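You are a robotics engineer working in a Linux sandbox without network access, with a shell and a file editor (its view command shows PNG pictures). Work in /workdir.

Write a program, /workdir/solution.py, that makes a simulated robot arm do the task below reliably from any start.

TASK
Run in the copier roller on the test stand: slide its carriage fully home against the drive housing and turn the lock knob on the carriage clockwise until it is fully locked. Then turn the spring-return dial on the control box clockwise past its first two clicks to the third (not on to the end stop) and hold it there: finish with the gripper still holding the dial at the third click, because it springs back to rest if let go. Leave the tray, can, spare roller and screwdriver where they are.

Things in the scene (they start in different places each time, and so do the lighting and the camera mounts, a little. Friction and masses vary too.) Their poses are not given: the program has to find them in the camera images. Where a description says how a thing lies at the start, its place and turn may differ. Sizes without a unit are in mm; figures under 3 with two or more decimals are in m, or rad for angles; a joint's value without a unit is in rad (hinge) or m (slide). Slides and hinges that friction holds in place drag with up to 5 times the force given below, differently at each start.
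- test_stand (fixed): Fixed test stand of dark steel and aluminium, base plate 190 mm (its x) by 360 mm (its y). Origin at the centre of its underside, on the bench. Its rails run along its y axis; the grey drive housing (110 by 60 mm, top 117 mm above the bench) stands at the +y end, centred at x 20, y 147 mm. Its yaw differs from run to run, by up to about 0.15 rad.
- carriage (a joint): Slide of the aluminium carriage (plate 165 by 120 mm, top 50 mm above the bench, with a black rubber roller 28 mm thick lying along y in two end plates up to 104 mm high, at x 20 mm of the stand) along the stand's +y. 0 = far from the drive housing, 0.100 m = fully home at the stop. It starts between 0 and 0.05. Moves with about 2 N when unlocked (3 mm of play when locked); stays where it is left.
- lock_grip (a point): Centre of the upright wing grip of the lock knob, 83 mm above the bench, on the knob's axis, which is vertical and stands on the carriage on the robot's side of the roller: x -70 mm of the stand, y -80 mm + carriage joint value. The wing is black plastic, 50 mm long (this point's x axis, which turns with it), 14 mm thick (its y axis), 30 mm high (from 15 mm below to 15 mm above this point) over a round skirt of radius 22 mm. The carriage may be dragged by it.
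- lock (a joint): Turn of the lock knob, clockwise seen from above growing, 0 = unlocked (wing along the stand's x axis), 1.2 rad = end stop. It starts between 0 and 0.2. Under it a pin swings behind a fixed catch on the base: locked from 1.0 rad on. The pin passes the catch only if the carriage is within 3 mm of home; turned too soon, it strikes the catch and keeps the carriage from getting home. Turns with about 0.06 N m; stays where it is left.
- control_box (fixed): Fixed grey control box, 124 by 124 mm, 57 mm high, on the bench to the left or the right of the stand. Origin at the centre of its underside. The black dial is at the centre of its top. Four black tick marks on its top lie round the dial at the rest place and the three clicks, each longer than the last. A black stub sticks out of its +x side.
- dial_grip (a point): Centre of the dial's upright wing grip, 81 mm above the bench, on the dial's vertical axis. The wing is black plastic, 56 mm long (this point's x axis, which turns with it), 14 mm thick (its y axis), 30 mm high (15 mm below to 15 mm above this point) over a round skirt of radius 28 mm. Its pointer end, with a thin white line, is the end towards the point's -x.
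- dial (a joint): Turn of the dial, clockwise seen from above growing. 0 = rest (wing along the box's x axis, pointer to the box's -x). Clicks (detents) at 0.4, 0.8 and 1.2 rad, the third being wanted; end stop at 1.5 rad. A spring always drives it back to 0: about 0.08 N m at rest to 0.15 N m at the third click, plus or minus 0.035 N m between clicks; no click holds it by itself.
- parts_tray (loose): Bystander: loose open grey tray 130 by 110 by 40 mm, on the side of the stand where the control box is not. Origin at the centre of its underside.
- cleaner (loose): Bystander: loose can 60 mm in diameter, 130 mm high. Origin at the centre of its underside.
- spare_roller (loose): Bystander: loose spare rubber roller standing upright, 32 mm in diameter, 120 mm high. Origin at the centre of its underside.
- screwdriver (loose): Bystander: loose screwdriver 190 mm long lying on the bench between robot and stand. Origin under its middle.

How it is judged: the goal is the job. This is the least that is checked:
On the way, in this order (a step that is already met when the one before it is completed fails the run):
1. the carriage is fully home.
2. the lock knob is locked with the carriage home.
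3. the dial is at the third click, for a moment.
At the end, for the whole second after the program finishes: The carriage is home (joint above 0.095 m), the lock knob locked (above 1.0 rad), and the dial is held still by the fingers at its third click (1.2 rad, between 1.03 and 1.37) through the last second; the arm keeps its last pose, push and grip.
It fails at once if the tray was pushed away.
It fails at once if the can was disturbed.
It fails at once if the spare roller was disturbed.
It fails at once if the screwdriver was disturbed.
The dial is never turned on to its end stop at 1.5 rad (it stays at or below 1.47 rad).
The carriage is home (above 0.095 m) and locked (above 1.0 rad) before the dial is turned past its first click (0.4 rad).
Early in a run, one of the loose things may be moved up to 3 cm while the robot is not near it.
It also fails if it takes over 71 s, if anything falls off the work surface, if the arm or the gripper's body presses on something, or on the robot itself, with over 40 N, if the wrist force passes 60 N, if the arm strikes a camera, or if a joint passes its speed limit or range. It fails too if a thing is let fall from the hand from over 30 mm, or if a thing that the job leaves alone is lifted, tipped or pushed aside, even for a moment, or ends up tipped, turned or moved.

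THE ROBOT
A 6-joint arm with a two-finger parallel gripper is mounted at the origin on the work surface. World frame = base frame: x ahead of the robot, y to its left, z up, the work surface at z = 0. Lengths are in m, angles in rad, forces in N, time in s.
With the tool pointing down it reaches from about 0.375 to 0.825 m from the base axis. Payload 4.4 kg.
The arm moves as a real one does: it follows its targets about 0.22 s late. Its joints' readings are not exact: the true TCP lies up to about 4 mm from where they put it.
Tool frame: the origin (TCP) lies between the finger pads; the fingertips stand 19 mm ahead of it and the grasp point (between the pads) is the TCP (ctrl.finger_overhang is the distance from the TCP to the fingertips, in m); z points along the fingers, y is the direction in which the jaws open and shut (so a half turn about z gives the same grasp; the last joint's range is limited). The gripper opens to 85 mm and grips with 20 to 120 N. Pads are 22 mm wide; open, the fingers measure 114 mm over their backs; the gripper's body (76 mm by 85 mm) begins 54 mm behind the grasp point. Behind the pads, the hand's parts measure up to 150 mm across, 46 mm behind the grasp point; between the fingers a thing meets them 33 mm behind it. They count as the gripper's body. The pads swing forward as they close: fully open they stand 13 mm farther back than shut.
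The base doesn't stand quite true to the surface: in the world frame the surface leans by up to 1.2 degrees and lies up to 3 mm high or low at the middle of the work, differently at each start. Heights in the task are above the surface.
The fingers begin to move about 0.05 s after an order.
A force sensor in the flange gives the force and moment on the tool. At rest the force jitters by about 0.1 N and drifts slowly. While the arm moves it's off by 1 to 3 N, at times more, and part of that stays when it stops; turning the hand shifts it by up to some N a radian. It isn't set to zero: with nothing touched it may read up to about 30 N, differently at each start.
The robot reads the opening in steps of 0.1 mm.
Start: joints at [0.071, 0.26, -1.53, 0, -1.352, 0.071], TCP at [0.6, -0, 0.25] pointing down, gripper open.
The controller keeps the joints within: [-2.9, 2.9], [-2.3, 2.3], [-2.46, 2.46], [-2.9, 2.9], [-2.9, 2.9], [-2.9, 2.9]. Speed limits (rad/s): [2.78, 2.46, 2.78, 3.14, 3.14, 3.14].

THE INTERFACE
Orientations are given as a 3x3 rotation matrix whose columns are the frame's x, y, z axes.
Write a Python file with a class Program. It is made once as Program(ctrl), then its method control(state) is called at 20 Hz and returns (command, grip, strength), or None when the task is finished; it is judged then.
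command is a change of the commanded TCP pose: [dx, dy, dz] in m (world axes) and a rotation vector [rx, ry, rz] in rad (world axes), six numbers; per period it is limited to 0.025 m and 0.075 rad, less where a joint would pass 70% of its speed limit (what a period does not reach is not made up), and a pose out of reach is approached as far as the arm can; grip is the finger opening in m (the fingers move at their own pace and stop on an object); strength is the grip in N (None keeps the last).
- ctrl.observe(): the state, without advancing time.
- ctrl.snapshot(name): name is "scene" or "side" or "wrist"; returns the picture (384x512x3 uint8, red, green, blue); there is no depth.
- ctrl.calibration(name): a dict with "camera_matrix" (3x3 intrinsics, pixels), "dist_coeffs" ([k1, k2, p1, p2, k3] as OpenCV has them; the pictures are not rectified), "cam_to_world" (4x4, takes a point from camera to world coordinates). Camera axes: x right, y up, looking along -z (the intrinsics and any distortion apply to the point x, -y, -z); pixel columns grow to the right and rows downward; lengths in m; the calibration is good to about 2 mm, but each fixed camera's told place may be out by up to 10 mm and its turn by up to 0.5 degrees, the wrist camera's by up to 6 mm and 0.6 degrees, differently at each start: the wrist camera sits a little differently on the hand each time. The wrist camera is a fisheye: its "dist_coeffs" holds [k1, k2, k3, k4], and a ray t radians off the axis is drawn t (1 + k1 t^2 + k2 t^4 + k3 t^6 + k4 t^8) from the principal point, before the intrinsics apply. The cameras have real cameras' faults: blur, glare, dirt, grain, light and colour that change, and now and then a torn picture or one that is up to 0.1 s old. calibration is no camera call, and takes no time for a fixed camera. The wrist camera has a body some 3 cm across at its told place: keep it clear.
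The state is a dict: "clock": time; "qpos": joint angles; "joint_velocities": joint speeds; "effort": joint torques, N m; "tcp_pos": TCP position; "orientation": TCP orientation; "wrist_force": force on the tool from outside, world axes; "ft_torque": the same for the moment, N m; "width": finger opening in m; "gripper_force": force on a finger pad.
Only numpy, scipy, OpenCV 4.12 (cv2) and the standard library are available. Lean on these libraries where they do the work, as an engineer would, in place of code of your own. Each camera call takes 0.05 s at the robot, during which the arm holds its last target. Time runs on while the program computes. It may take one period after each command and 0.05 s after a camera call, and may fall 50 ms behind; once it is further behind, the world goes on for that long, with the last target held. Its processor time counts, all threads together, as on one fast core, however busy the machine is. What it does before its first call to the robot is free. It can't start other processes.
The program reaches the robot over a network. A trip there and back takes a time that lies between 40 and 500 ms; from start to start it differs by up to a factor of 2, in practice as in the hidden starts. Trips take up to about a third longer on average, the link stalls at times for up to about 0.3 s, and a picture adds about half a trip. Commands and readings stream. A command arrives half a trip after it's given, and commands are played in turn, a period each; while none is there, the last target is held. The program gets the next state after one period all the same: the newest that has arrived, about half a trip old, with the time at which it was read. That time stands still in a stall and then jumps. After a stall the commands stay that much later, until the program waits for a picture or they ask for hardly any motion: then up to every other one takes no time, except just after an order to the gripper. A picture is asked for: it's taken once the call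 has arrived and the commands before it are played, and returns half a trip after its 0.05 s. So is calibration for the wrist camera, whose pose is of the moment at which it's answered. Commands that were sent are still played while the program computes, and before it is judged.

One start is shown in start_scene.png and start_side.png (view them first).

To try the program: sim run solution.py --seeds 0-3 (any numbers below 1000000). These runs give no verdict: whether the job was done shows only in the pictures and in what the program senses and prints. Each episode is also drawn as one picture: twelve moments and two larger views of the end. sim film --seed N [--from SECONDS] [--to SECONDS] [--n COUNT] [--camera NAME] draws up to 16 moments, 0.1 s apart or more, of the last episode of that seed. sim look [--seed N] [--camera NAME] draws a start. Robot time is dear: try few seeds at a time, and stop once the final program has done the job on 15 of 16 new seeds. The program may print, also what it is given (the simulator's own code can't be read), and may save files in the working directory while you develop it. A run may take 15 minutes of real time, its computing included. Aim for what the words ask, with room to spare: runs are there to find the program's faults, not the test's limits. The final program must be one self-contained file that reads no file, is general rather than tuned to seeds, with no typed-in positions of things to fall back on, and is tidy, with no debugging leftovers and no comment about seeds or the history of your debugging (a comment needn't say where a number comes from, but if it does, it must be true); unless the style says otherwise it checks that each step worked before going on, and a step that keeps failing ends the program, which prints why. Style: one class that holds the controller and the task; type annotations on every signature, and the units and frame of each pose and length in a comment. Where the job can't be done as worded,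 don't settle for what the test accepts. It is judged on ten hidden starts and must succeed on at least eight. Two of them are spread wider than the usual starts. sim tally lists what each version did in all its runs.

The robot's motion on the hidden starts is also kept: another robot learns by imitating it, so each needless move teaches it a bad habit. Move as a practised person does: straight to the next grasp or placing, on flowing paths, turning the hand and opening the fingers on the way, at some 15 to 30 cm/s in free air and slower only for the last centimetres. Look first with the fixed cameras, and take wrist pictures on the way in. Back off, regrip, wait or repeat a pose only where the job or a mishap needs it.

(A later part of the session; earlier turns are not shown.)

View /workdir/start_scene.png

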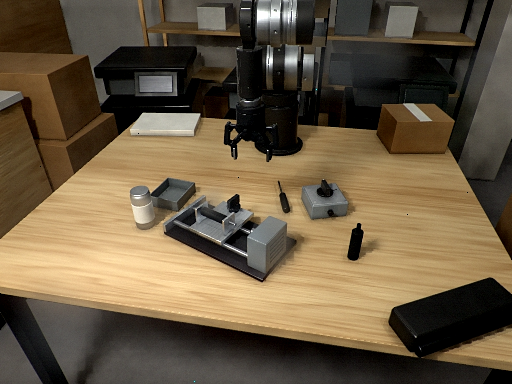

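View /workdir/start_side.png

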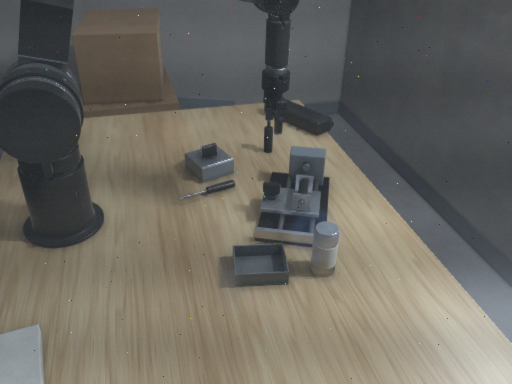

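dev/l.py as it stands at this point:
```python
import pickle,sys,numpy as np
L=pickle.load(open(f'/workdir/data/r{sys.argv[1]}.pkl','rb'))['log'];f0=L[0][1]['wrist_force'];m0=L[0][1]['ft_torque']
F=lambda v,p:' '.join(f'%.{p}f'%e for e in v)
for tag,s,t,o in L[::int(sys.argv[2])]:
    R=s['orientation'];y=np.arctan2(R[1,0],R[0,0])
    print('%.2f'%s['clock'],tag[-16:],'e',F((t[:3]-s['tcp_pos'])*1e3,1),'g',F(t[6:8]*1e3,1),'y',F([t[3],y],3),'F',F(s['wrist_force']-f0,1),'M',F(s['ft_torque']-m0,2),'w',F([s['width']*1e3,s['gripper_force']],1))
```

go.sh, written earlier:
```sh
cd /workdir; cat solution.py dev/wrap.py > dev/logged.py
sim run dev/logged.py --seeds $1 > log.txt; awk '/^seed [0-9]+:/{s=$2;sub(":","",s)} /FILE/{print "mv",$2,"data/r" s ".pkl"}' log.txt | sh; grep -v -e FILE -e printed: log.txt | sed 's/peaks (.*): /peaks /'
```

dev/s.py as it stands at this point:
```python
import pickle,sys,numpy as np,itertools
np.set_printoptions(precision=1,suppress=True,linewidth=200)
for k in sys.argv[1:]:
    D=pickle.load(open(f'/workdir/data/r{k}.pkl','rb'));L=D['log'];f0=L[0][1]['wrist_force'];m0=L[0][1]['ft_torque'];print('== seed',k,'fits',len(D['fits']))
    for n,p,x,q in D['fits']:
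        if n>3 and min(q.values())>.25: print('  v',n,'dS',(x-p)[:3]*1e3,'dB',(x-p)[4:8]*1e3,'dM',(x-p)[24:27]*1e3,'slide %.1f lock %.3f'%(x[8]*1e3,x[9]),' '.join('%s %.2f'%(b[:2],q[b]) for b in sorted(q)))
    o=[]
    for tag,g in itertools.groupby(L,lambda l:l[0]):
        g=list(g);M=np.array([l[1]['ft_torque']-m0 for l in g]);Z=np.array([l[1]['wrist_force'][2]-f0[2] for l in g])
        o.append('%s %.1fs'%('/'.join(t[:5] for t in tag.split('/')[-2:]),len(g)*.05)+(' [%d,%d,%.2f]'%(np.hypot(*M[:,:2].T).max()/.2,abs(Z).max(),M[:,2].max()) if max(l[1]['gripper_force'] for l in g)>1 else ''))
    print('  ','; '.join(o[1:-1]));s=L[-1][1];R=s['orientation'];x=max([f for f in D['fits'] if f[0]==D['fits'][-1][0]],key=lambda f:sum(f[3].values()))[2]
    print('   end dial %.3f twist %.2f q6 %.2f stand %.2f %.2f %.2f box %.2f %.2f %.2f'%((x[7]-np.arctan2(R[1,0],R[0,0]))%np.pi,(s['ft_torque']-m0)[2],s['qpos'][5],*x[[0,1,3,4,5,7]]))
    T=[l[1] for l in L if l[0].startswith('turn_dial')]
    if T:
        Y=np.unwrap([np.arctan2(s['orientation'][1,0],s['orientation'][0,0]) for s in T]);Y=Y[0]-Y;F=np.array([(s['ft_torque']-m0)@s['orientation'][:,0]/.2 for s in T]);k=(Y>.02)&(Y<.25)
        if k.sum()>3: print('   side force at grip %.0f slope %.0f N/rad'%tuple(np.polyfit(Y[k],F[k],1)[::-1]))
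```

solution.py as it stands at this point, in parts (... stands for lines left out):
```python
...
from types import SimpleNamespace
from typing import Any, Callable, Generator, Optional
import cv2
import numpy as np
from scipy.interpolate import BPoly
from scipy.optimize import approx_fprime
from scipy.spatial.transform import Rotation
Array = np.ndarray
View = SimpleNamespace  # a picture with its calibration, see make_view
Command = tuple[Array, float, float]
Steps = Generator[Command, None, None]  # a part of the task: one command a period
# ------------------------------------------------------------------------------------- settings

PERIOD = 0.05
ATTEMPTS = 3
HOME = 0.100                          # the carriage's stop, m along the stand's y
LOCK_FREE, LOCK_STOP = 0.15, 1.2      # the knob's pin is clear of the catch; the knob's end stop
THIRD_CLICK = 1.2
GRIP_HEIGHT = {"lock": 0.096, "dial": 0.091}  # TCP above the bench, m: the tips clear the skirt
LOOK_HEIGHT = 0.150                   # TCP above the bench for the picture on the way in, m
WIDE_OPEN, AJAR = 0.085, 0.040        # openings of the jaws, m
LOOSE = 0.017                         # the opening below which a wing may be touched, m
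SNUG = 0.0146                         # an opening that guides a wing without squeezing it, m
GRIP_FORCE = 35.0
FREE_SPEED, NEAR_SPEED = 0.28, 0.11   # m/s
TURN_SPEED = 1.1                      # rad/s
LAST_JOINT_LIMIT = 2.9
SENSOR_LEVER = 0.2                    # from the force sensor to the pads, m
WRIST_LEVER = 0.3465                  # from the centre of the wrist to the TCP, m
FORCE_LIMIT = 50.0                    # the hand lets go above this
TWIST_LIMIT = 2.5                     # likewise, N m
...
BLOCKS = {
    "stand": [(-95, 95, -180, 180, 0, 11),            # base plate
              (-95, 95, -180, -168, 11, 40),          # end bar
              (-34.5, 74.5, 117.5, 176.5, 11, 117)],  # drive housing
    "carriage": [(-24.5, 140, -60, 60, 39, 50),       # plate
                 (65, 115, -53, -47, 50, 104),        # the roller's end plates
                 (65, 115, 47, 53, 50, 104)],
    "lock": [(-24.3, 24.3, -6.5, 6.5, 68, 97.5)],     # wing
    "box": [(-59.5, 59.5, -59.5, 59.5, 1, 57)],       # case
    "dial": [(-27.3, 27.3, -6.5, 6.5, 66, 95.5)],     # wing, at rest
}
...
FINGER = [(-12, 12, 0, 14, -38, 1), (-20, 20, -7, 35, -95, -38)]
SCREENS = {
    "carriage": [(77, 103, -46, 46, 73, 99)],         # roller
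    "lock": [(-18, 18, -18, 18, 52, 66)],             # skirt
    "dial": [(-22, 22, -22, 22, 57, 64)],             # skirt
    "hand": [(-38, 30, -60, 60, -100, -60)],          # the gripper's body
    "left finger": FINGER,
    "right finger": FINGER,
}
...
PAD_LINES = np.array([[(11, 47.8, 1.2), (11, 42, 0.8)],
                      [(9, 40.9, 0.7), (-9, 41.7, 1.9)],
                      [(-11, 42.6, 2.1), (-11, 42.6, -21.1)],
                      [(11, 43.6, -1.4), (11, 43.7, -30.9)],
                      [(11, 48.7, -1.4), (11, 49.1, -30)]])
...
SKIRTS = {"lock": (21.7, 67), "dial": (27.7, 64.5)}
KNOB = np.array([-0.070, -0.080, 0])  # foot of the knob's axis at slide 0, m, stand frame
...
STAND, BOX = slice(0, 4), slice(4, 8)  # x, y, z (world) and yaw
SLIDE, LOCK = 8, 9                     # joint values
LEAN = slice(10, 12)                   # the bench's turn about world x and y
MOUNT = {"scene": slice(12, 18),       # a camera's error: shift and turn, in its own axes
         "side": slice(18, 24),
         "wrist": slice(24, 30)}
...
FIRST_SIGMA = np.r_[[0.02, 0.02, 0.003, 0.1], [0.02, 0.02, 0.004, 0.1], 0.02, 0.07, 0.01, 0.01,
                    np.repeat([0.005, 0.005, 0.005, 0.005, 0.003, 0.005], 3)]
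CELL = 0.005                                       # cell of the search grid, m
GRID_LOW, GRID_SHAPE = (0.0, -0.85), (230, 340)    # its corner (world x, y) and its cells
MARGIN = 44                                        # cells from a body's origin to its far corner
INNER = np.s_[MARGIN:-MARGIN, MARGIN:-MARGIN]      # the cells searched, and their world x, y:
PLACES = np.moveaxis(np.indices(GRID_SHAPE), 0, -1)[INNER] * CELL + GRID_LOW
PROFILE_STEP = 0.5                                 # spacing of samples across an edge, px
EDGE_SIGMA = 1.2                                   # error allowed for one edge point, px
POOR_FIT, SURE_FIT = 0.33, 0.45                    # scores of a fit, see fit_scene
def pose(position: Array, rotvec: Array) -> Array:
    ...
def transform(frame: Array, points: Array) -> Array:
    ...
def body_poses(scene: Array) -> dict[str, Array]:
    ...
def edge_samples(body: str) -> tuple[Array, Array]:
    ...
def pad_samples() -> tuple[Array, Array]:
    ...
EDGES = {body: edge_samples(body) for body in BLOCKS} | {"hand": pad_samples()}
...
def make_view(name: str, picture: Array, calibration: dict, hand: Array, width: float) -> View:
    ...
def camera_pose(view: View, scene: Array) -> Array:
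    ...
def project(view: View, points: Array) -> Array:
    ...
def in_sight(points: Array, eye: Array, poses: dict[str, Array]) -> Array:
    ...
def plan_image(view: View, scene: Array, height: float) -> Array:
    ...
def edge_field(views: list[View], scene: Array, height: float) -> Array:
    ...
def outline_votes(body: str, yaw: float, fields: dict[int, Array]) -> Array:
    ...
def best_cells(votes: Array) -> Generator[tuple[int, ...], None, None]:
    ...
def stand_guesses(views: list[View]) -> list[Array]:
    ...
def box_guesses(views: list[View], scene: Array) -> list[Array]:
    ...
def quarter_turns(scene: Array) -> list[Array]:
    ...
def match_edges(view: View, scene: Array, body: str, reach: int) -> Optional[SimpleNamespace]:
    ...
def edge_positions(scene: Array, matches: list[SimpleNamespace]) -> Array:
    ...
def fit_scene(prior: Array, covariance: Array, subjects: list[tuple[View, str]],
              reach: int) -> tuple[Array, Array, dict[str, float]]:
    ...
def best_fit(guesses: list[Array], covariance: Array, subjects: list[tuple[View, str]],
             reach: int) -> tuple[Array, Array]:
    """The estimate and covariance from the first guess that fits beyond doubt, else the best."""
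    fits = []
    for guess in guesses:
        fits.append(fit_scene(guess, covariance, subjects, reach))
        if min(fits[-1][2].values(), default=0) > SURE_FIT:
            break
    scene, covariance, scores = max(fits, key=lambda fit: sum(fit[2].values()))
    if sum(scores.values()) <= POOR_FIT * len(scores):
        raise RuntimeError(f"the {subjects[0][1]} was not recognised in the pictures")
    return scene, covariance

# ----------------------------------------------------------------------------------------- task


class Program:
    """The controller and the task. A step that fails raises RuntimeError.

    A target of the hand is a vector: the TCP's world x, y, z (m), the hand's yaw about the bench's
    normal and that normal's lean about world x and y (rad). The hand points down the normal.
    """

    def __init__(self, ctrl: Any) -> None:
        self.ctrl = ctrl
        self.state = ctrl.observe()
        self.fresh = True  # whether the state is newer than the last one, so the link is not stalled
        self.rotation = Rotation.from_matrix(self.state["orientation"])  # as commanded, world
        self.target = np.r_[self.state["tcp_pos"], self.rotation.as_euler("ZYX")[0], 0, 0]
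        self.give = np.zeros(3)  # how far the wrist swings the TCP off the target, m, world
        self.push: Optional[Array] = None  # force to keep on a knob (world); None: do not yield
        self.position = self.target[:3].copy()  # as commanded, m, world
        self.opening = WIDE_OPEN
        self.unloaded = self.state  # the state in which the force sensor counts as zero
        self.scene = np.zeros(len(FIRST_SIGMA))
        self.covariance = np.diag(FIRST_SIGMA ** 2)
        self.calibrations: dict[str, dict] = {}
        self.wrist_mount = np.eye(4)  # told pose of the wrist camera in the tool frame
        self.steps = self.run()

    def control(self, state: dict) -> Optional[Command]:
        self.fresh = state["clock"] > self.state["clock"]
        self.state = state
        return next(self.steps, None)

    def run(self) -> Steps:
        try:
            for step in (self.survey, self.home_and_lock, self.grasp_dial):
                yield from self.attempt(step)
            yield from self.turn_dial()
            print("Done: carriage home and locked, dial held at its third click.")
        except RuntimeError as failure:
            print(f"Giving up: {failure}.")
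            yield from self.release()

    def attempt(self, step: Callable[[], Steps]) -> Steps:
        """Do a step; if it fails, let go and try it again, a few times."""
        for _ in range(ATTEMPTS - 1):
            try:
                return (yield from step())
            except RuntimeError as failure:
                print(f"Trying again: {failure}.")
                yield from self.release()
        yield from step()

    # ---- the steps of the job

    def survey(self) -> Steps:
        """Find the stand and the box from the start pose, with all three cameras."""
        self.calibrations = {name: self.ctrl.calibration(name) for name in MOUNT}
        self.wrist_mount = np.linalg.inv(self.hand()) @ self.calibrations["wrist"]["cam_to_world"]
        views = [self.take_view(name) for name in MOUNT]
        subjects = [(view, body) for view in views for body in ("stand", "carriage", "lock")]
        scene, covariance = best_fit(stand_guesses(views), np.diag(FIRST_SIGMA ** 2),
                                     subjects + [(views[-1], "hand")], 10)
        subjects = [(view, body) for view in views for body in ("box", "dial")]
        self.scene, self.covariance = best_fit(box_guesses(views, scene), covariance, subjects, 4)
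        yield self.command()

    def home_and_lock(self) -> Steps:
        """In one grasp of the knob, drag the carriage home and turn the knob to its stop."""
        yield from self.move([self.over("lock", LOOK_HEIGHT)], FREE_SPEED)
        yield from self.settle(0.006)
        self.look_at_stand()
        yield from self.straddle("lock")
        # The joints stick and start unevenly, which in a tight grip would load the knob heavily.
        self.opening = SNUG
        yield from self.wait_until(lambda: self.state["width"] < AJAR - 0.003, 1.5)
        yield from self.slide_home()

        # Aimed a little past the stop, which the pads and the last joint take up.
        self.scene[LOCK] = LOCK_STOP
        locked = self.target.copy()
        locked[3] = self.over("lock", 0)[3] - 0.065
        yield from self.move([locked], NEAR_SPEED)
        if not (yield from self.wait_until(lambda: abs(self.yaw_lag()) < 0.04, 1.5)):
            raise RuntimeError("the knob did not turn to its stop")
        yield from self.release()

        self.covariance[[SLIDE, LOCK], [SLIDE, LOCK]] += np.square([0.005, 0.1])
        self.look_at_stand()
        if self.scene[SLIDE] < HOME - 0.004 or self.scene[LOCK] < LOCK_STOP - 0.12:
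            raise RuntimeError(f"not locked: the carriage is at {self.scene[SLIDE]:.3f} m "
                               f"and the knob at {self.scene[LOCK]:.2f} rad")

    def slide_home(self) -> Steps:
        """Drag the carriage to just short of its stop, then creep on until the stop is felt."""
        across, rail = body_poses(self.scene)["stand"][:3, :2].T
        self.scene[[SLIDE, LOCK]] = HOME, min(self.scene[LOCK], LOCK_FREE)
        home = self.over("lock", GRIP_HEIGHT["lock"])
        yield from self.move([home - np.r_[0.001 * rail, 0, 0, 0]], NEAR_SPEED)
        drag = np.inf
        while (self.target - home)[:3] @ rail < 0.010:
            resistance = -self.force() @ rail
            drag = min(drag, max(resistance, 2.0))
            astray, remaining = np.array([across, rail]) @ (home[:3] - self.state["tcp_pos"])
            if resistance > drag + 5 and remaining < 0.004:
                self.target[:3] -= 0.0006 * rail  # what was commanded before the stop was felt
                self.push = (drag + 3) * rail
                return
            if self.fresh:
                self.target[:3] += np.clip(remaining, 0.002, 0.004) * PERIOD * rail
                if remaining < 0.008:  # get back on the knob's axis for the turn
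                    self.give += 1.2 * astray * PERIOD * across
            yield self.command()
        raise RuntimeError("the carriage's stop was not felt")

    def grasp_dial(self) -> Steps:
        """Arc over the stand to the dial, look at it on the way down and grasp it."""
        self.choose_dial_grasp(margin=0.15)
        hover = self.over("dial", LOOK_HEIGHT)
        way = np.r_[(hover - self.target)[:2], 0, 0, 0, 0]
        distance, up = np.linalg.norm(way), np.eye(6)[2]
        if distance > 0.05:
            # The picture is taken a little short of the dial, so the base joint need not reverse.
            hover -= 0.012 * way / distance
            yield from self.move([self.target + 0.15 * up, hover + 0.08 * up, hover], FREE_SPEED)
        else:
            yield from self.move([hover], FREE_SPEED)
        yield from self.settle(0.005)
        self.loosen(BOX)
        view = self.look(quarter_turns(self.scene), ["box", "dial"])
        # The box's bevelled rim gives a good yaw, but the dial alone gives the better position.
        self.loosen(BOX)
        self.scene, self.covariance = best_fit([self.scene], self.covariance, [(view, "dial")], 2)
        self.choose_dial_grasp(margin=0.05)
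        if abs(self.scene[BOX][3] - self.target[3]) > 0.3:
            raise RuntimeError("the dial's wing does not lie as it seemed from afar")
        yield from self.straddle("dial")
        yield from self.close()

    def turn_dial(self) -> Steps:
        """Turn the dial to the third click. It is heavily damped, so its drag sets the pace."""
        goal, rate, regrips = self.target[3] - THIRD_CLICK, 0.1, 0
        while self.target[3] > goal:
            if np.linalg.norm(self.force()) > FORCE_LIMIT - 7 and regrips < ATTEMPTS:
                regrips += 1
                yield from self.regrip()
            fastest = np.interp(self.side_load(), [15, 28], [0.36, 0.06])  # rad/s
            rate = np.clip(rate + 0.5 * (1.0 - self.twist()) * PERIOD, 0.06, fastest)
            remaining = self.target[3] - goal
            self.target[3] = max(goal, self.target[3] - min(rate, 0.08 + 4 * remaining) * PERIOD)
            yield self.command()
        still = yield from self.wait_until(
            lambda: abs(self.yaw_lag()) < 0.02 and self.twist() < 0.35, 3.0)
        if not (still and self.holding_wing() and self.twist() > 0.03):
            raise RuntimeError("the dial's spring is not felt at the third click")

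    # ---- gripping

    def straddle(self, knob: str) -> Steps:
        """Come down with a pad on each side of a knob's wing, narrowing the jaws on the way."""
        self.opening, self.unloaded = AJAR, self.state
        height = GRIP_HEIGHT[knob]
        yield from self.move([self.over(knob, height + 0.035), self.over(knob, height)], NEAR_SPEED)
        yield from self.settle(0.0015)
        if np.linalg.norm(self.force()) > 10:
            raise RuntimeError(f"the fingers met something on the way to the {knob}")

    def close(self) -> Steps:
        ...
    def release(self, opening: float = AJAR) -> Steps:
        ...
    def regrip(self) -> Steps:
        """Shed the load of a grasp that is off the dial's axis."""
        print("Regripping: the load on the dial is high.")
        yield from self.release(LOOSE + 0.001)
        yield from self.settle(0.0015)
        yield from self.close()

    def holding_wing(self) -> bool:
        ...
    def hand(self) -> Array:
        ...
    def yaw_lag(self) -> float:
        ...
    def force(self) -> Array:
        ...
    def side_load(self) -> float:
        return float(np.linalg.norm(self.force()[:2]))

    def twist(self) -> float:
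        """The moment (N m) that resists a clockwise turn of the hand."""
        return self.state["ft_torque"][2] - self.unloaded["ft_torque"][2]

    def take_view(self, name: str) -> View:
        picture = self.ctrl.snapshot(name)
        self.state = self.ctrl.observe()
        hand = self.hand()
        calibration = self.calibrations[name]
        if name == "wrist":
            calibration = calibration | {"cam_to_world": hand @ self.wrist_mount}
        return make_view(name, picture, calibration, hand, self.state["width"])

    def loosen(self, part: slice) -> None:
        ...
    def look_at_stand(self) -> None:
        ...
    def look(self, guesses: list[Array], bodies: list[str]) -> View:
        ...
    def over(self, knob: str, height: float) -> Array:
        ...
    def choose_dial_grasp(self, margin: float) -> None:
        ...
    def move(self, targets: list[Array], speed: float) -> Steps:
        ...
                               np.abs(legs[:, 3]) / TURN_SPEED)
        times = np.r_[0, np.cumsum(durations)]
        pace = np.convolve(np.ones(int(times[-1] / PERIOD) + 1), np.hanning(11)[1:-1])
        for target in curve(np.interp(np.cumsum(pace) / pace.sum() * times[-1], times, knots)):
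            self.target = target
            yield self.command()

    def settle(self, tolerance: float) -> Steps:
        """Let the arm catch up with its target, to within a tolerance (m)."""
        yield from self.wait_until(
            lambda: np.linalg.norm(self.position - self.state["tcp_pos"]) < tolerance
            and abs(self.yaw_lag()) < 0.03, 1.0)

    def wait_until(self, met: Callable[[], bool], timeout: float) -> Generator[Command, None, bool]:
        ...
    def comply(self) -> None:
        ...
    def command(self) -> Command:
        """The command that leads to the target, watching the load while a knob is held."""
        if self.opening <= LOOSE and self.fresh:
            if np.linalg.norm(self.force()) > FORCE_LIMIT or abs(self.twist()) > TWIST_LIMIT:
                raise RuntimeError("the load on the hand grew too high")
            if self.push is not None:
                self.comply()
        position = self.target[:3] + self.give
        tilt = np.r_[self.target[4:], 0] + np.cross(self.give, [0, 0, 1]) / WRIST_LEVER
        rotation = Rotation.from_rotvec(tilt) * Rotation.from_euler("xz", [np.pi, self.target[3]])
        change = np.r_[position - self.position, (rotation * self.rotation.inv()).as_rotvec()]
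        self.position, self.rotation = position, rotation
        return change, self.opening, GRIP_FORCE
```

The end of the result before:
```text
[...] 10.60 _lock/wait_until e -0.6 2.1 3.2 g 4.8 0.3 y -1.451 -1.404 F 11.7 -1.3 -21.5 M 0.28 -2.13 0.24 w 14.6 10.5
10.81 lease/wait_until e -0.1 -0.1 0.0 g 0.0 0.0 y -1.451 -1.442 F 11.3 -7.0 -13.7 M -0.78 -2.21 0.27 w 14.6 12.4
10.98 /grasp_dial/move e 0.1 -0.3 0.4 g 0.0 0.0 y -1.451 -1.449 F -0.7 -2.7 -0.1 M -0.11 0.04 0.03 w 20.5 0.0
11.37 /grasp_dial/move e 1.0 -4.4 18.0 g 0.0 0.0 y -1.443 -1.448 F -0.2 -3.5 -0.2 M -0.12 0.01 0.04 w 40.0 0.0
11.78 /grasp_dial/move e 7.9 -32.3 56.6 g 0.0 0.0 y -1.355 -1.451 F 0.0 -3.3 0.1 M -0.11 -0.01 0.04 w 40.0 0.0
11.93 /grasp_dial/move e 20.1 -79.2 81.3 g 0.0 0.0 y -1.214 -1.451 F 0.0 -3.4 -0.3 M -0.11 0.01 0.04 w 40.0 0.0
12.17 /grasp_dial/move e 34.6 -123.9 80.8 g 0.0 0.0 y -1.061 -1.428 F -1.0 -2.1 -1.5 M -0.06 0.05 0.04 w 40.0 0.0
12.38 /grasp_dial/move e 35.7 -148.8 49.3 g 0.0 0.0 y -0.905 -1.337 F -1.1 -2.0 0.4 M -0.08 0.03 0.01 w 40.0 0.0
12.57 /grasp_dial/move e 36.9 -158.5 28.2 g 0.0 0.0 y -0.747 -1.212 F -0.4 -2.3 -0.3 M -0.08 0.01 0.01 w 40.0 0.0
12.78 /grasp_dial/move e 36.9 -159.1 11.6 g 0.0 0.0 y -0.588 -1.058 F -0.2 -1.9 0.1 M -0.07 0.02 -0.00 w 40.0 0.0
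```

```bash
cd /workdir; python3 - <<'E'
s=open('solution.py').read()
def rep(a,b):
    global s
    assert s.count(a)==1,a
    s=s.replace(a,b)
def cut(a,b,t):
    global s
    i=s.index(a);j=s.index(b,i) if b else len(s);s=s[:i]+t+s[j:]
rep('"lock": 0.096','"lock": 0.099')
rep('''counts as zero
''','''counts as zero
        self.twist_drift = 0.0  # the sensor's false twist per turn of the last joint, N m per rad
''')
rep('''        return self.state["ft_torque"][2] - self.unloaded["ft_torque"][2]
''','''        moment = self.state["ft_torque"][2] - self.unloaded["ft_torque"][2]
        return moment - self.twist_drift * self.last_joint_turn()

    def last_joint_turn(self) -> float:
        """How far the last joint has turned since the force sensor's zero was taken."""
        return self.state["qpos"][5] - self.unloaded["qpos"][5]
''')
rep('''        if self.scene[SLIDE] < HOME''','''        if self.last_joint_turn() > 0.5:  # the hand is free again, so any twist is the sensor's own
            self.twist_drift += self.twist() / self.last_joint_turn()
        if self.scene[SLIDE] < HOME''')
cut('        still = yield from','    # ---- gripping','''        # Once the dial has caught up with the hand, only its spring is left to twist the pads.
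        arrived = yield from self.wait_until(
            lambda: abs(self.yaw_lag()) < 0.015 and self.twist() < 0.7, 4.0)
        yield from self.wait_until(lambda: abs(self.state["joint_velocities"][5]) < 0.015, 0.6)
        if not (arrived and self.holding_wing()):
            raise RuntimeError("the dial is not felt to rest in the fingers at the third click")

''')
rep('''            print(f"Giving up: {failure}.")
            yield from self.release()
''','''            print(f"Giving up: {failure}.")
            if self.overloaded():
                yield from self.release()
''')
rep('if np.linalg.norm(self.force()) > FORCE_LIMIT or abs(self.twist()) > TWIST_LIMIT:','if self.overloaded():')
rep('''    def take_view''','''    def overloaded(self) -> bool:
        return np.linalg.norm(self.force()) > FORCE_LIMIT or abs(self.twist()) > TWIST_LIMIT

    def take_view''')
cut('            if self.fresh:\n                self.target[:3] += np.clip(rem','            yield self.command()\n        raise','''            if self.fresh:
                near = remaining < 0.008  # until then the arm is still catching up
                creep = np.clip(remaining, 0.0022, 0.0045) if near else 0.0022  # m/s
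                self.target[:3] += creep * PERIOD * rail
                if near:
                    # Get back on the knob's axis. Erring towards the roller makes the turn press
                    # the carriage home, where erring the other way would pull it back.
                    correction = (astray + 0.0008) * PERIOD * across
                    self.target[:3] += 1.0 * correction
                    self.give += 0.7 * correction
''')
rep('''to within a tolerance (m)."""
        yield from self.wait_until(
            lambda: np.linalg.norm(self.position - self.state["tcp_pos"]) < tolerance
            and abs(self.yaw_lag()) < 0.03, 1.0)
''','''to within tolerances (m) in world x, y and in z."""
        def caught_up() -> bool:
            lag = self.position - self.state["tcp_pos"]
            return np.hypot(*lag[:2]) < level and abs(lag[2]) < height and abs(self.yaw_lag()) < 0.03

        yield from self.wait_until(caught_up, 1.0)
''')
rep('def settle(self, tolerance: float)','def settle(self, level: float, height: float)')
s=s.replace('settle(0.006)','settle(0.004, 0.006)').replace('settle(0.005)','settle(0.004, 0.006)').replace('settle(0.0015)','settle(0.0016, 0.003)')
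cut('    scene, covariance, scores = max(fits','    if sum(scores','''    scene, covariance, scores = max(
        fits, key=lambda fit: sum(fit[2].values()) + min(fit[2].values(), default=0))
''')
open('solution.py','w').write(s)
E
sed -i 's/if n>3 and min(q.values())>.25/if n>4 and "box" not in q/' dev/s.py
sh dev/go.sh 5,7,8,9,11; python3 dev/s.py 5 7 8 9 11
```

```text
seed 5: ran (19.58 s, 0.47 s of it while the program computed)
  peaks {'wrist_N': 30.84, 'joint_speed': 0.34}
    Done: carriage home and locked, dial held at its third click.
seed 7: ran (23.07 s, 0.77 s of it while the program computed)
  peaks {'wrist_N': 27.01, 'joint_speed': 0.43}
    Done: carriage home and locked, dial held at its third click.
seed 8: ran (23.88 s, 0.46 s of it while the program computed)
  peaks {'wrist_N': 25.18, 'joint_speed': 0.34}
    Done: carriage home and locked, dial held at its third click.
seed 9: ran (22.89 s, 0.46 s of it while the program computed)
  peaks {'wrist_N': 34.1, 'joint_speed': 0.34}
    Done: carriage home and locked, dial held at its third click.
seed 11: ran (23.27 s, 0.83 s of it while the program computed)
  peaks {'wrist_N': 40.08, 'joint_speed': 0.33}
    Done: carriage home and locked, dial held at its third click.
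seed 5 drawn, picture: /workdir/pics/film_32_5.png
seed 7 drawn, picture: /workdir/pics/film_32_7.png
seed 8 drawn, picture: /workdir/pics/film_32_8.png
seed 9 drawn, picture: /workdir/pics/film_32_9.png
seed 11 drawn, picture: /workdir/pics/film_32_11.png
5 run
== seed 5 fits 7
  v 5 dS [-0.3  0.5 -0.1] dB [ 0.   0.1  0.1 -0. ] dM [ 0.1 -0.   0. ] slide 100.0 lock 1.218 ca 0.59 lo 0.66 st 0.65
  v 6 dS [-0. -0.  0.] dB [0.  0.1 2.  0.8] dM [ 0. -0.  0.] slide 99.9 lock 1.217 di 0.74
   home_/move 0.9s; settl/wait_ 0.2s; strad/move 0.9s; settl/wait_ 0.2s; home_/wait_ 0.2s; slide/move 1.0s [8,5,-0.17]; home_/slide 1.8s [13,5,-0.18]; home_/move 1.6s [22,6,-0.03]; home_/wait_ 0.2s [17,1,-0.69]; relea/wait_ 0.2s [18,1,-0.49]; grasp/move 2.0s; settl/wait_ 0.4s; strad/move 1.0s; settl/wait_ 0.2s; grasp/close 1.0s [16,13,-0.28]; turn_ 3.8s [19,22,0.33]; turn_/wait_ 0.6s [8,14,-0.05]
   end dial 1.196 twist -0.84 q6 2.48 stand 0.70 -0.04 -0.30 box 0.45 0.30 -0.63
   side force at grip -11 slope 26 N/rad
== seed 7 fits 13
  v 5 dS [3.9 1.3 2.2] dB [ 0.8  0.3 -0.4 -0.3] dM [ 0.1 -0.4  0.2] slide 98.9 lock 1.213 ca 0.51 lo 0.62 st 0.52
  v 6 dS [-0. -0. -0.] dB [ 0.8 -0.2  2.1 -0.2] dM [-0. -0.  0.] slide 98.9 lock 1.213 di 0.62
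   home_/move 1.2s; settl/wait_ 0.5s; strad/move 0.9s; settl/wait_ 0.3s; home_/wait_ 0.3s; slide/move 1.1s [8,9,0.08]; home_/slide 1.9s [15,8,0.07]; home_/move 1.5s [23,16,0.18]; home_/wait_ 0.4s [4,16,0.21]; relea/wait_ 0.3s [13,23,0.36]; grasp/move 2.6s; settl/wait_ 0.7s; strad/move 1.0s; settl/wait_ 0.5s; grasp/close 1.2s [2,2,0.03]; turn_ 4.0s [20,23,1.06]; turn_/wait_ 0.6s [12,24,0.99]
   end dial 1.195 twist 0.20 q6 0.53 stand 0.50 0.11 -0.19 box 0.57 -0.39 0.11
   side force at grip 3 slope 46 N/rad
== seed 8 fits 6
  v 5 dS [2.3 1.7 1.5] dB [ 0.5  0.1  0.  -0.1] dM [ 0.1 -0.2  0.1] slide 100.5 lock 1.209 ca 0.43 lo 0.64 st 0.59
  v 6 dS [-0. -0.  0.] dB [ 0.7 -0.2  2.   0.1] dM [-0. -0.  0.] slide 100.5 lock 1.208 di 0.61
   home_/move 1.2s; settl/wait_ 0.6s; strad/move 0.9s; settl/wait_ 0.3s; home_/wait_ 0.4s; slide/move 1.2s [8,8,0.15]; home_/slide 2.9s [10,7,0.11]; home_/move 1.5s [22,11,0.36]; home_/wait_ 0.4s [9,10,0.38]; relea/wait_ 0.3s [9,10,0.57]; grasp/move 2.1s; settl/wait_ 0.5s; strad/move 1.0s; settl/wait_ 0.4s; grasp/close 1.2s [3,4,0.05]; turn_ 4.1s [20,17,1.09]; turn_/wait_ 0.8s [18,14,1.09]
   end dial 1.195 twist 0.28 q6 1.74 stand 0.52 -0.00 -0.30 box 0.49 0.31 0.09
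   side force at grip 1 slope 32 N/rad
== seed 9 fits 6
  v 5 dS [-0.2  1.2  0.1] dB [-0.1 -0.  -0.   0.1] dM [-0.   0.1 -0. ] slide 100.6 lock 1.209 ca 0.42 lo 0.67 st 0.53
  v 6 dS [-0.  0.  0.] dB [ 0.9  0.2  1.7 -0.4] dM [-0.  0. -0.] slide 100.6 lock 1.209 di 0.57
   home_/move 1.0s; settl/wait_ 0.5s; strad/move 0.9s; settl/wait_ 0.2s; home_/wait_ 0.3s; slide/move 0.9s [5,2,0.06]; home_/slide 1.6s [8,5,0.03]; home_/move 1.5s [24,12,0.24]; home_/wait_ 0.4s [19,11,0.09]; relea/wait_ 0.4s [19,9,0.32]; grasp/move 2.6s; settl/wait_ 0.5s; strad/move 1.0s; settl/wait_ 0.4s; grasp/close 2.2s [24,22,0.08]; turn_ 4.2s [20,13,1.07]; turn_/wait_ 0.7s [13,10,0.86]
   end dial 1.197 twist 0.21 q6 1.80 stand 0.71 -0.08 -0.36 box 0.42 0.45 0.28
   side force at grip 2 slope 7 N/rad
== seed 11 fits 13
  v 5 dS [0.9 0.5 1.3] dB [ 0.2  0.1  0.1 -0.1] dM [ 0.1 -0.1  0. ] slide 100.6 lock 1.220 ca 0.46 lo 0.68 st 0.60
  v 6 dS [-0. -0.  0.] dB [ 0.9 -0.4  2.   0. ] dM [ 0. -0.  0.] slide 100.6 lock 1.220 di 0.63
   home_/move 1.2s; settl/wait_ 0.4s; strad/move 0.9s; settl/wait_ 0.3s; home_/wait_ 0.3s; slide/move 1.1s [5,3,0.06]; home_/slide 1.2s [7,3,0.01]; home_/move 1.6s [15,4,0.09]; home_/wait_ 0.3s [8,0,0.00]; relea/wait_ 0.3s [6,1,0.14]; grasp/move 1.8s; settl/wait_ 0.5s; strad/move 1.0s; settl/wait_ 0.8s; grasp/close 2.4s [29,29,-0.03]; turn_ 4.0s [20,7,0.96]; turn_/wait_ 0.8s [18,5,0.92]
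   end dial 1.197 twist 0.05 q6 2.32 stand 0.49 0.10 0.00 box 0.56 0.39 -0.44
   side force at grip 15 slope 16 N/rad
```

```bash
cd /workdir; for k in 11 9; do python3 dev/l.py $k 3 | awk '/dial\/move/{f=1} f' | grep -v -e turn_dial -e dial/move -e _dial/wait; done
```

View /workdir/pics/film_32_11.png

```text
11.97 ettle/wait_until e 17.5 40.9 -51.4 g 0.0 0.0 y -0.440 -0.571 F -0.6 1.6 1.0 M 0.08 -0.02 -0.05 w 40.0 0.0
12.15 ettle/wait_until e 4.6 12.8 -25.0 g 0.0 0.0 y -0.440 -0.482 F -0.4 1.4 1.6 M 0.10 -0.04 -0.03 w 40.0 0.0
12.27 ettle/wait_until e 2.1 6.1 -8.2 g 0.0 0.0 y -0.440 -0.457 F -0.1 0.2 -0.0 M 0.08 -0.01 -0.06 w 40.0 0.0
12.43 al/straddle/move e 0.7 3.4 -3.0 g 0.0 0.0 y -0.440 -0.445 F -0.7 0.0 0.4 M 0.04 0.01 -0.05 w 40.0 0.0
12.98 al/straddle/move e -0.2 1.4 -6.4 g 0.0 0.0 y -0.440 -0.440 F -0.5 0.0 -0.2 M 0.04 0.01 -0.04 w 40.0 0.0
13.11 al/straddle/move e 2.4 6.2 -15.1 g 0.0 0.0 y -0.441 -0.440 F -0.7 0.5 1.0 M 0.03 0.01 -0.02 w 40.0 0.0
13.28 al/straddle/move e 4.9 10.0 -28.0 g 0.0 0.0 y -0.441 -0.440 F -1.3 0.0 0.6 M 0.03 0.00 -0.04 w 40.0 0.0
13.42 al/straddle/move e 5.5 11.2 -41.8 g 0.0 0.0 y -0.441 -0.440 F -0.6 0.2 0.2 M 0.04 0.01 -0.03 w 40.0 0.0
13.58 al/straddle/move e 3.5 8.0 -48.0 g 0.0 0.0 y -0.441 -0.439 F -1.2 -0.7 1.4 M 0.03 0.01 -0.04 w 40.0 0.0
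13.73 al/straddle/move e 1.9 4.2 -38.2 g 0.0 0.0 y -0.441 -0.440 F -0.8 0.3 0.8 M 0.04 0.01 -0.04 w 40.0 0.0
13.82 ettle/wait_until e 1.5 2.7 -28.0 g 0.0 0.0 y -0.441 -0.440 F -1.8 0.5 0.3 M 0.04 0.01 -0.04 w 40.0 0.0
14.03 ettle/wait_until e -0.0 0.2 -10.1 g 0.0 0.0 y -0.441 -0.441 F -0.7 0.7 0.8 M 0.04 0.01 -0.03 w 40.0 0.0
14.18 ettle/wait_until e -1.5 -1.2 -4.7 g 0.0 0.0 y -0.441 -0.441 F -0.7 0.1 0.8 M 0.04 0.01 -0.04 w 40.0 0.0
14.32 ettle/wait_until e -2.4 -2.0 -4.1 g 0.0 0.0 y -0.441 -0.441 F -1.2 0.3 0.6 M 0.03 0.00 -0.03 w 40.0 0.0
14.47 ettle/wait_until e -2.0 -1.7 -3.3 g 0.0 0.0 y -0.441 -0.441 F -1.0 0.2 1.0 M 0.03 -0.00 -0.03 w 40.0 0.0
14.59 grasp_dial/close e -0.9 -0.8 -2.1 g -0.1 -0.0 y -0.441 -0.441 F -0.4 -0.0 0.8 M 0.04 0.01 -0.04 w 40.0 0.0
14.77 grasp_dial/close e -0.5 -0.5 -1.6 g -0.3 -0.1 y -0.441 -0.441 F -0.3 0.3 1.5 M 0.03 0.01 -0.04 w 40.0 0.0
14.90 grasp_dial/close e -0.3 -0.3 -0.7 g -0.6 -0.1 y -0.441 -0.441 F -0.7 0.8 1.5 M 0.03 -0.00 -0.04 w 35.3 0.0
15.07 grasp_dial/close e -0.1 -0.2 -0.3 g -0.8 -0.1 y -0.441 -0.441 F -4.2 -6.4 6.8 M -1.23 0.63 -0.10 w 17.1 3.8
15.11 grasp_dial/close e -0.1 -0.2 -0.3 g -1.0 -0.2 y -0.441 -0.441 F -4.3 -6.5 7.0 M -1.26 0.66 -0.09 w 17.1 3.9
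15.35 grasp_dial/close e -0.1 -0.1 -0.3 g -1.4 -0.5 y -0.441 -0.441 F -8.8 -13.6 13.1 M -2.62 1.53 -0.14 w 16.6 8.0
15.47 grasp_dial/close e -0.1 -0.1 -0.3 g -1.8 -0.9 y -0.441 -0.441 F -11.0 -17.1 16.1 M -3.31 1.92 -0.14 w 16.4 10.1
15.68 grasp_dial/close e 0.1 0.2 -0.1 g -2.2 -1.5 y -0.441 -0.441 F -10.2 -23.6 24.0 M -4.57 1.87 -0.13 w 15.5 13.0
15.83 grasp_dial/close e 0.2 0.2 -0.1 g -2.5 -2.1 y -0.441 -0.441 F -8.9 -23.2 25.2 M -4.45 1.62 -0.12 w 15.4 12.4
15.96 grasp_dial/close e 0.2 0.2 -0.1 g -2.8 -2.7 y -0.441 -0.441 F -9.0 -23.2 25.4 M -4.47 1.62 -0.13 w 15.4 12.4
16.13 grasp_dial/close e 0.3 0.3 -0.0 g -2.9 -3.1 y -0.441 -0.441 F -3.9 -18.7 15.1 M -3.52 0.75 -0.10 w 15.4 9.3
16.25 grasp_dial/close e 0.4 0.4 -0.1 g -3.0 -3.4 y -0.441 -0.441 F 0.1 -16.2 11.7 M -3.01 -0.05 -0.06 w 15.4 7.2
16.43 grasp_dial/close e 0.4 0.5 -0.1 g -2.9 -3.5 y -0.441 -0.441 F 1.0 -8.6 5.5 M -1.58 -0.27 -0.05 w 15.3 3.6
16.57 grasp_dial/close e 0.5 0.6 -0.1 g -2.9 -3.4 y -0.441 -0.441 F 1.5 -8.6 5.3 M -1.56 -0.33 -0.05 w 15.3 3.5
16.73 grasp_dial/close e 1.5 1.3 -0.0 g -2.8 -3.1 y -0.441 -0.442 F -0.9 0.2 0.4 M 0.09 -0.08 -0.06 w 14.7 0.4
16.88 grasp_dial/close e 1.5 1.3 -0.1 g -2.7 -2.4 y -0.441 -0.442 F 4.3 11.7 -0.8 M 2.21 -0.97 -0.05 w 14.2 6.2
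12.24 ettle/wait_until e -26.2 55.1 -48.8 g 0.0 0.0 y 0.277 0.067 F 0.7 -0.9 -0.9 M 0.00 -0.00 0.00 w 40.0 0.0
12.41 ettle/wait_until e -10.5 20.7 -31.4 g 0.0 0.0 y 0.277 0.198 F -1.2 0.9 -0.2 M 0.10 -0.01 0.02 w 40.0 0.0
12.54 ettle/wait_until e -4.0 7.3 -15.7 g 0.0 0.0 y 0.277 0.249 F 0.4 0.4 -1.4 M 0.08 -0.02 -0.02 w 40.0 0.0
12.71 al/straddle/move e -2.0 2.5 -4.7 g 0.0 0.0 y 0.277 0.269 F 0.3 0.4 -0.5 M 0.04 -0.02 -0.01 w 40.0 0.0
13.21 al/straddle/move e -2.1 0.3 -6.1 g 0.0 0.0 y 0.278 0.277 F -0.3 -0.9 -0.5 M 0.04 -0.04 -0.01 w 40.0 0.0
13.36 al/straddle/move e -3.9 3.4 -16.2 g 0.0 0.0 y 0.279 0.277 F -0.8 -0.0 -0.7 M 0.04 -0.04 0.00 w 40.0 0.0
13.49 al/straddle/move e -5.9 5.7 -30.7 g 0.0 0.0 y 0.280 0.278 F -0.4 -0.1 -0.6 M 0.03 -0.03 -0.01 w 40.0 0.0
13.62 al/straddle/move e -7.2 5.5 -44.6 g 0.0 0.0 y 0.281 0.279 F -0.3 0.5 -0.4 M 0.04 -0.04 -0.01 w 40.0 0.0
13.81 al/straddle/move e -4.7 3.4 -43.4 g 0.0 0.0 y 0.281 0.281 F 0.5 0.2 0.1 M 0.03 -0.04 -0.01 w 40.0 0.0
13.93 al/straddle/move e -2.1 3.0 -34.7 g 0.0 0.0 y 0.281 0.281 F -0.5 -0.4 -0.6 M 0.04 -0.01 -0.01 w 40.0 0.0
14.11 ettle/wait_until e -1.3 1.1 -21.1 g 0.0 0.0 y 0.281 0.281 F -0.3 1.1 0.4 M 0.05 -0.03 -0.03 w 40.0 0.0
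14.26 ettle/wait_until e -0.3 0.3 -9.4 g 0.0 0.0 y 0.281 0.281 F -0.4 0.8 -0.9 M 0.04 -0.03 -0.02 w 40.0 0.0
14.39 grasp_dial/close e 0.4 0.7 -2.2 g -0.0 -0.1 y 0.281 0.280 F 0.2 -0.2 -1.0 M 0.04 -0.03 -0.00 w 40.0 0.0
14.51 grasp_dial/close e 0.2 0.4 -0.6 g -0.1 -0.3 y 0.281 0.280 F 0.1 -0.3 -0.5 M 0.03 -0.04 -0.00 w 40.0 0.0
14.70 grasp_dial/close e -0.1 -0.1 -0.6 g -0.1 -0.6 y 0.281 0.280 F 0.2 0.1 -0.2 M 0.04 -0.03 -0.01 w 35.3 0.0
14.86 grasp_dial/close e -0.1 -0.2 -0.6 g -0.2 -0.8 y 0.281 0.280 F -0.4 -0.0 0.0 M 0.04 -0.03 -0.00 w 17.1 0.0
15.01 grasp_dial/close e -0.1 -0.2 -0.6 g -0.4 -0.9 y 0.281 0.280 F -0.1 0.1 0.0 M 0.05 -0.04 -0.02 w 16.7 0.0
15.15 grasp_dial/close e -0.2 -0.1 -0.6 g -0.5 -1.1 y 0.281 0.280 F 1.6 -6.4 4.1 M -1.26 -0.29 0.02 w 15.9 3.5
15.27 grasp_dial/close e -0.2 -0.0 -0.6 g -0.6 -1.5 y 0.281 0.280 F 3.8 -16.5 10.0 M -3.17 -0.67 0.04 w 15.2 8.6
15.44 grasp_dial/close e -0.2 0.4 -0.4 g -0.6 -2.1 y 0.281 0.280 F 7.4 -21.4 20.8 M -4.20 -1.40 0.03 w 14.3 11.7
15.56 grasp_dial/close e -0.3 0.5 -0.4 g -0.5 -2.8 y 0.281 0.281 F 6.3 -24.5 22.8 M -4.71 -1.16 0.03 w 14.0 12.8
15.75 grasp_dial/close e -0.3 0.5 -0.4 g -0.4 -3.4 y 0.281 0.280 F 6.4 -24.4 22.7 M -4.70 -1.19 0.06 w 14.0 12.8
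15.90 grasp_dial/close e -0.4 0.5 -0.4 g -0.4 -3.9 y 0.281 0.280 F 1.8 -21.1 20.0 M -4.15 -0.27 -0.02 w 13.9 10.8
16.03 grasp_dial/close e -0.4 0.7 -0.5 g -0.5 -4.3 y 0.281 0.280 F 0.3 -15.1 15.0 M -2.87 -0.13 0.03 w 13.9 8.8
16.17 grasp_dial/close e -0.4 0.7 -0.5 g -0.5 -4.4 y 0.281 0.279 F 0.3 -13.0 13.8 M -2.52 -0.13 0.06 w 13.9 9.1
16.36 grasp_dial/close e -0.4 0.8 -0.5 g -0.6 -4.3 y 0.281 0.279 F -0.4 -4.6 8.2 M -0.84 -0.06 0.06 w 13.9 8.7
16.49 grasp_dial/close e -0.4 0.8 -0.5 g -0.6 -4.1 y 0.281 0.279 F -0.3 -4.7 8.0 M -0.83 -0.05 0.07 w 13.9 8.7
```

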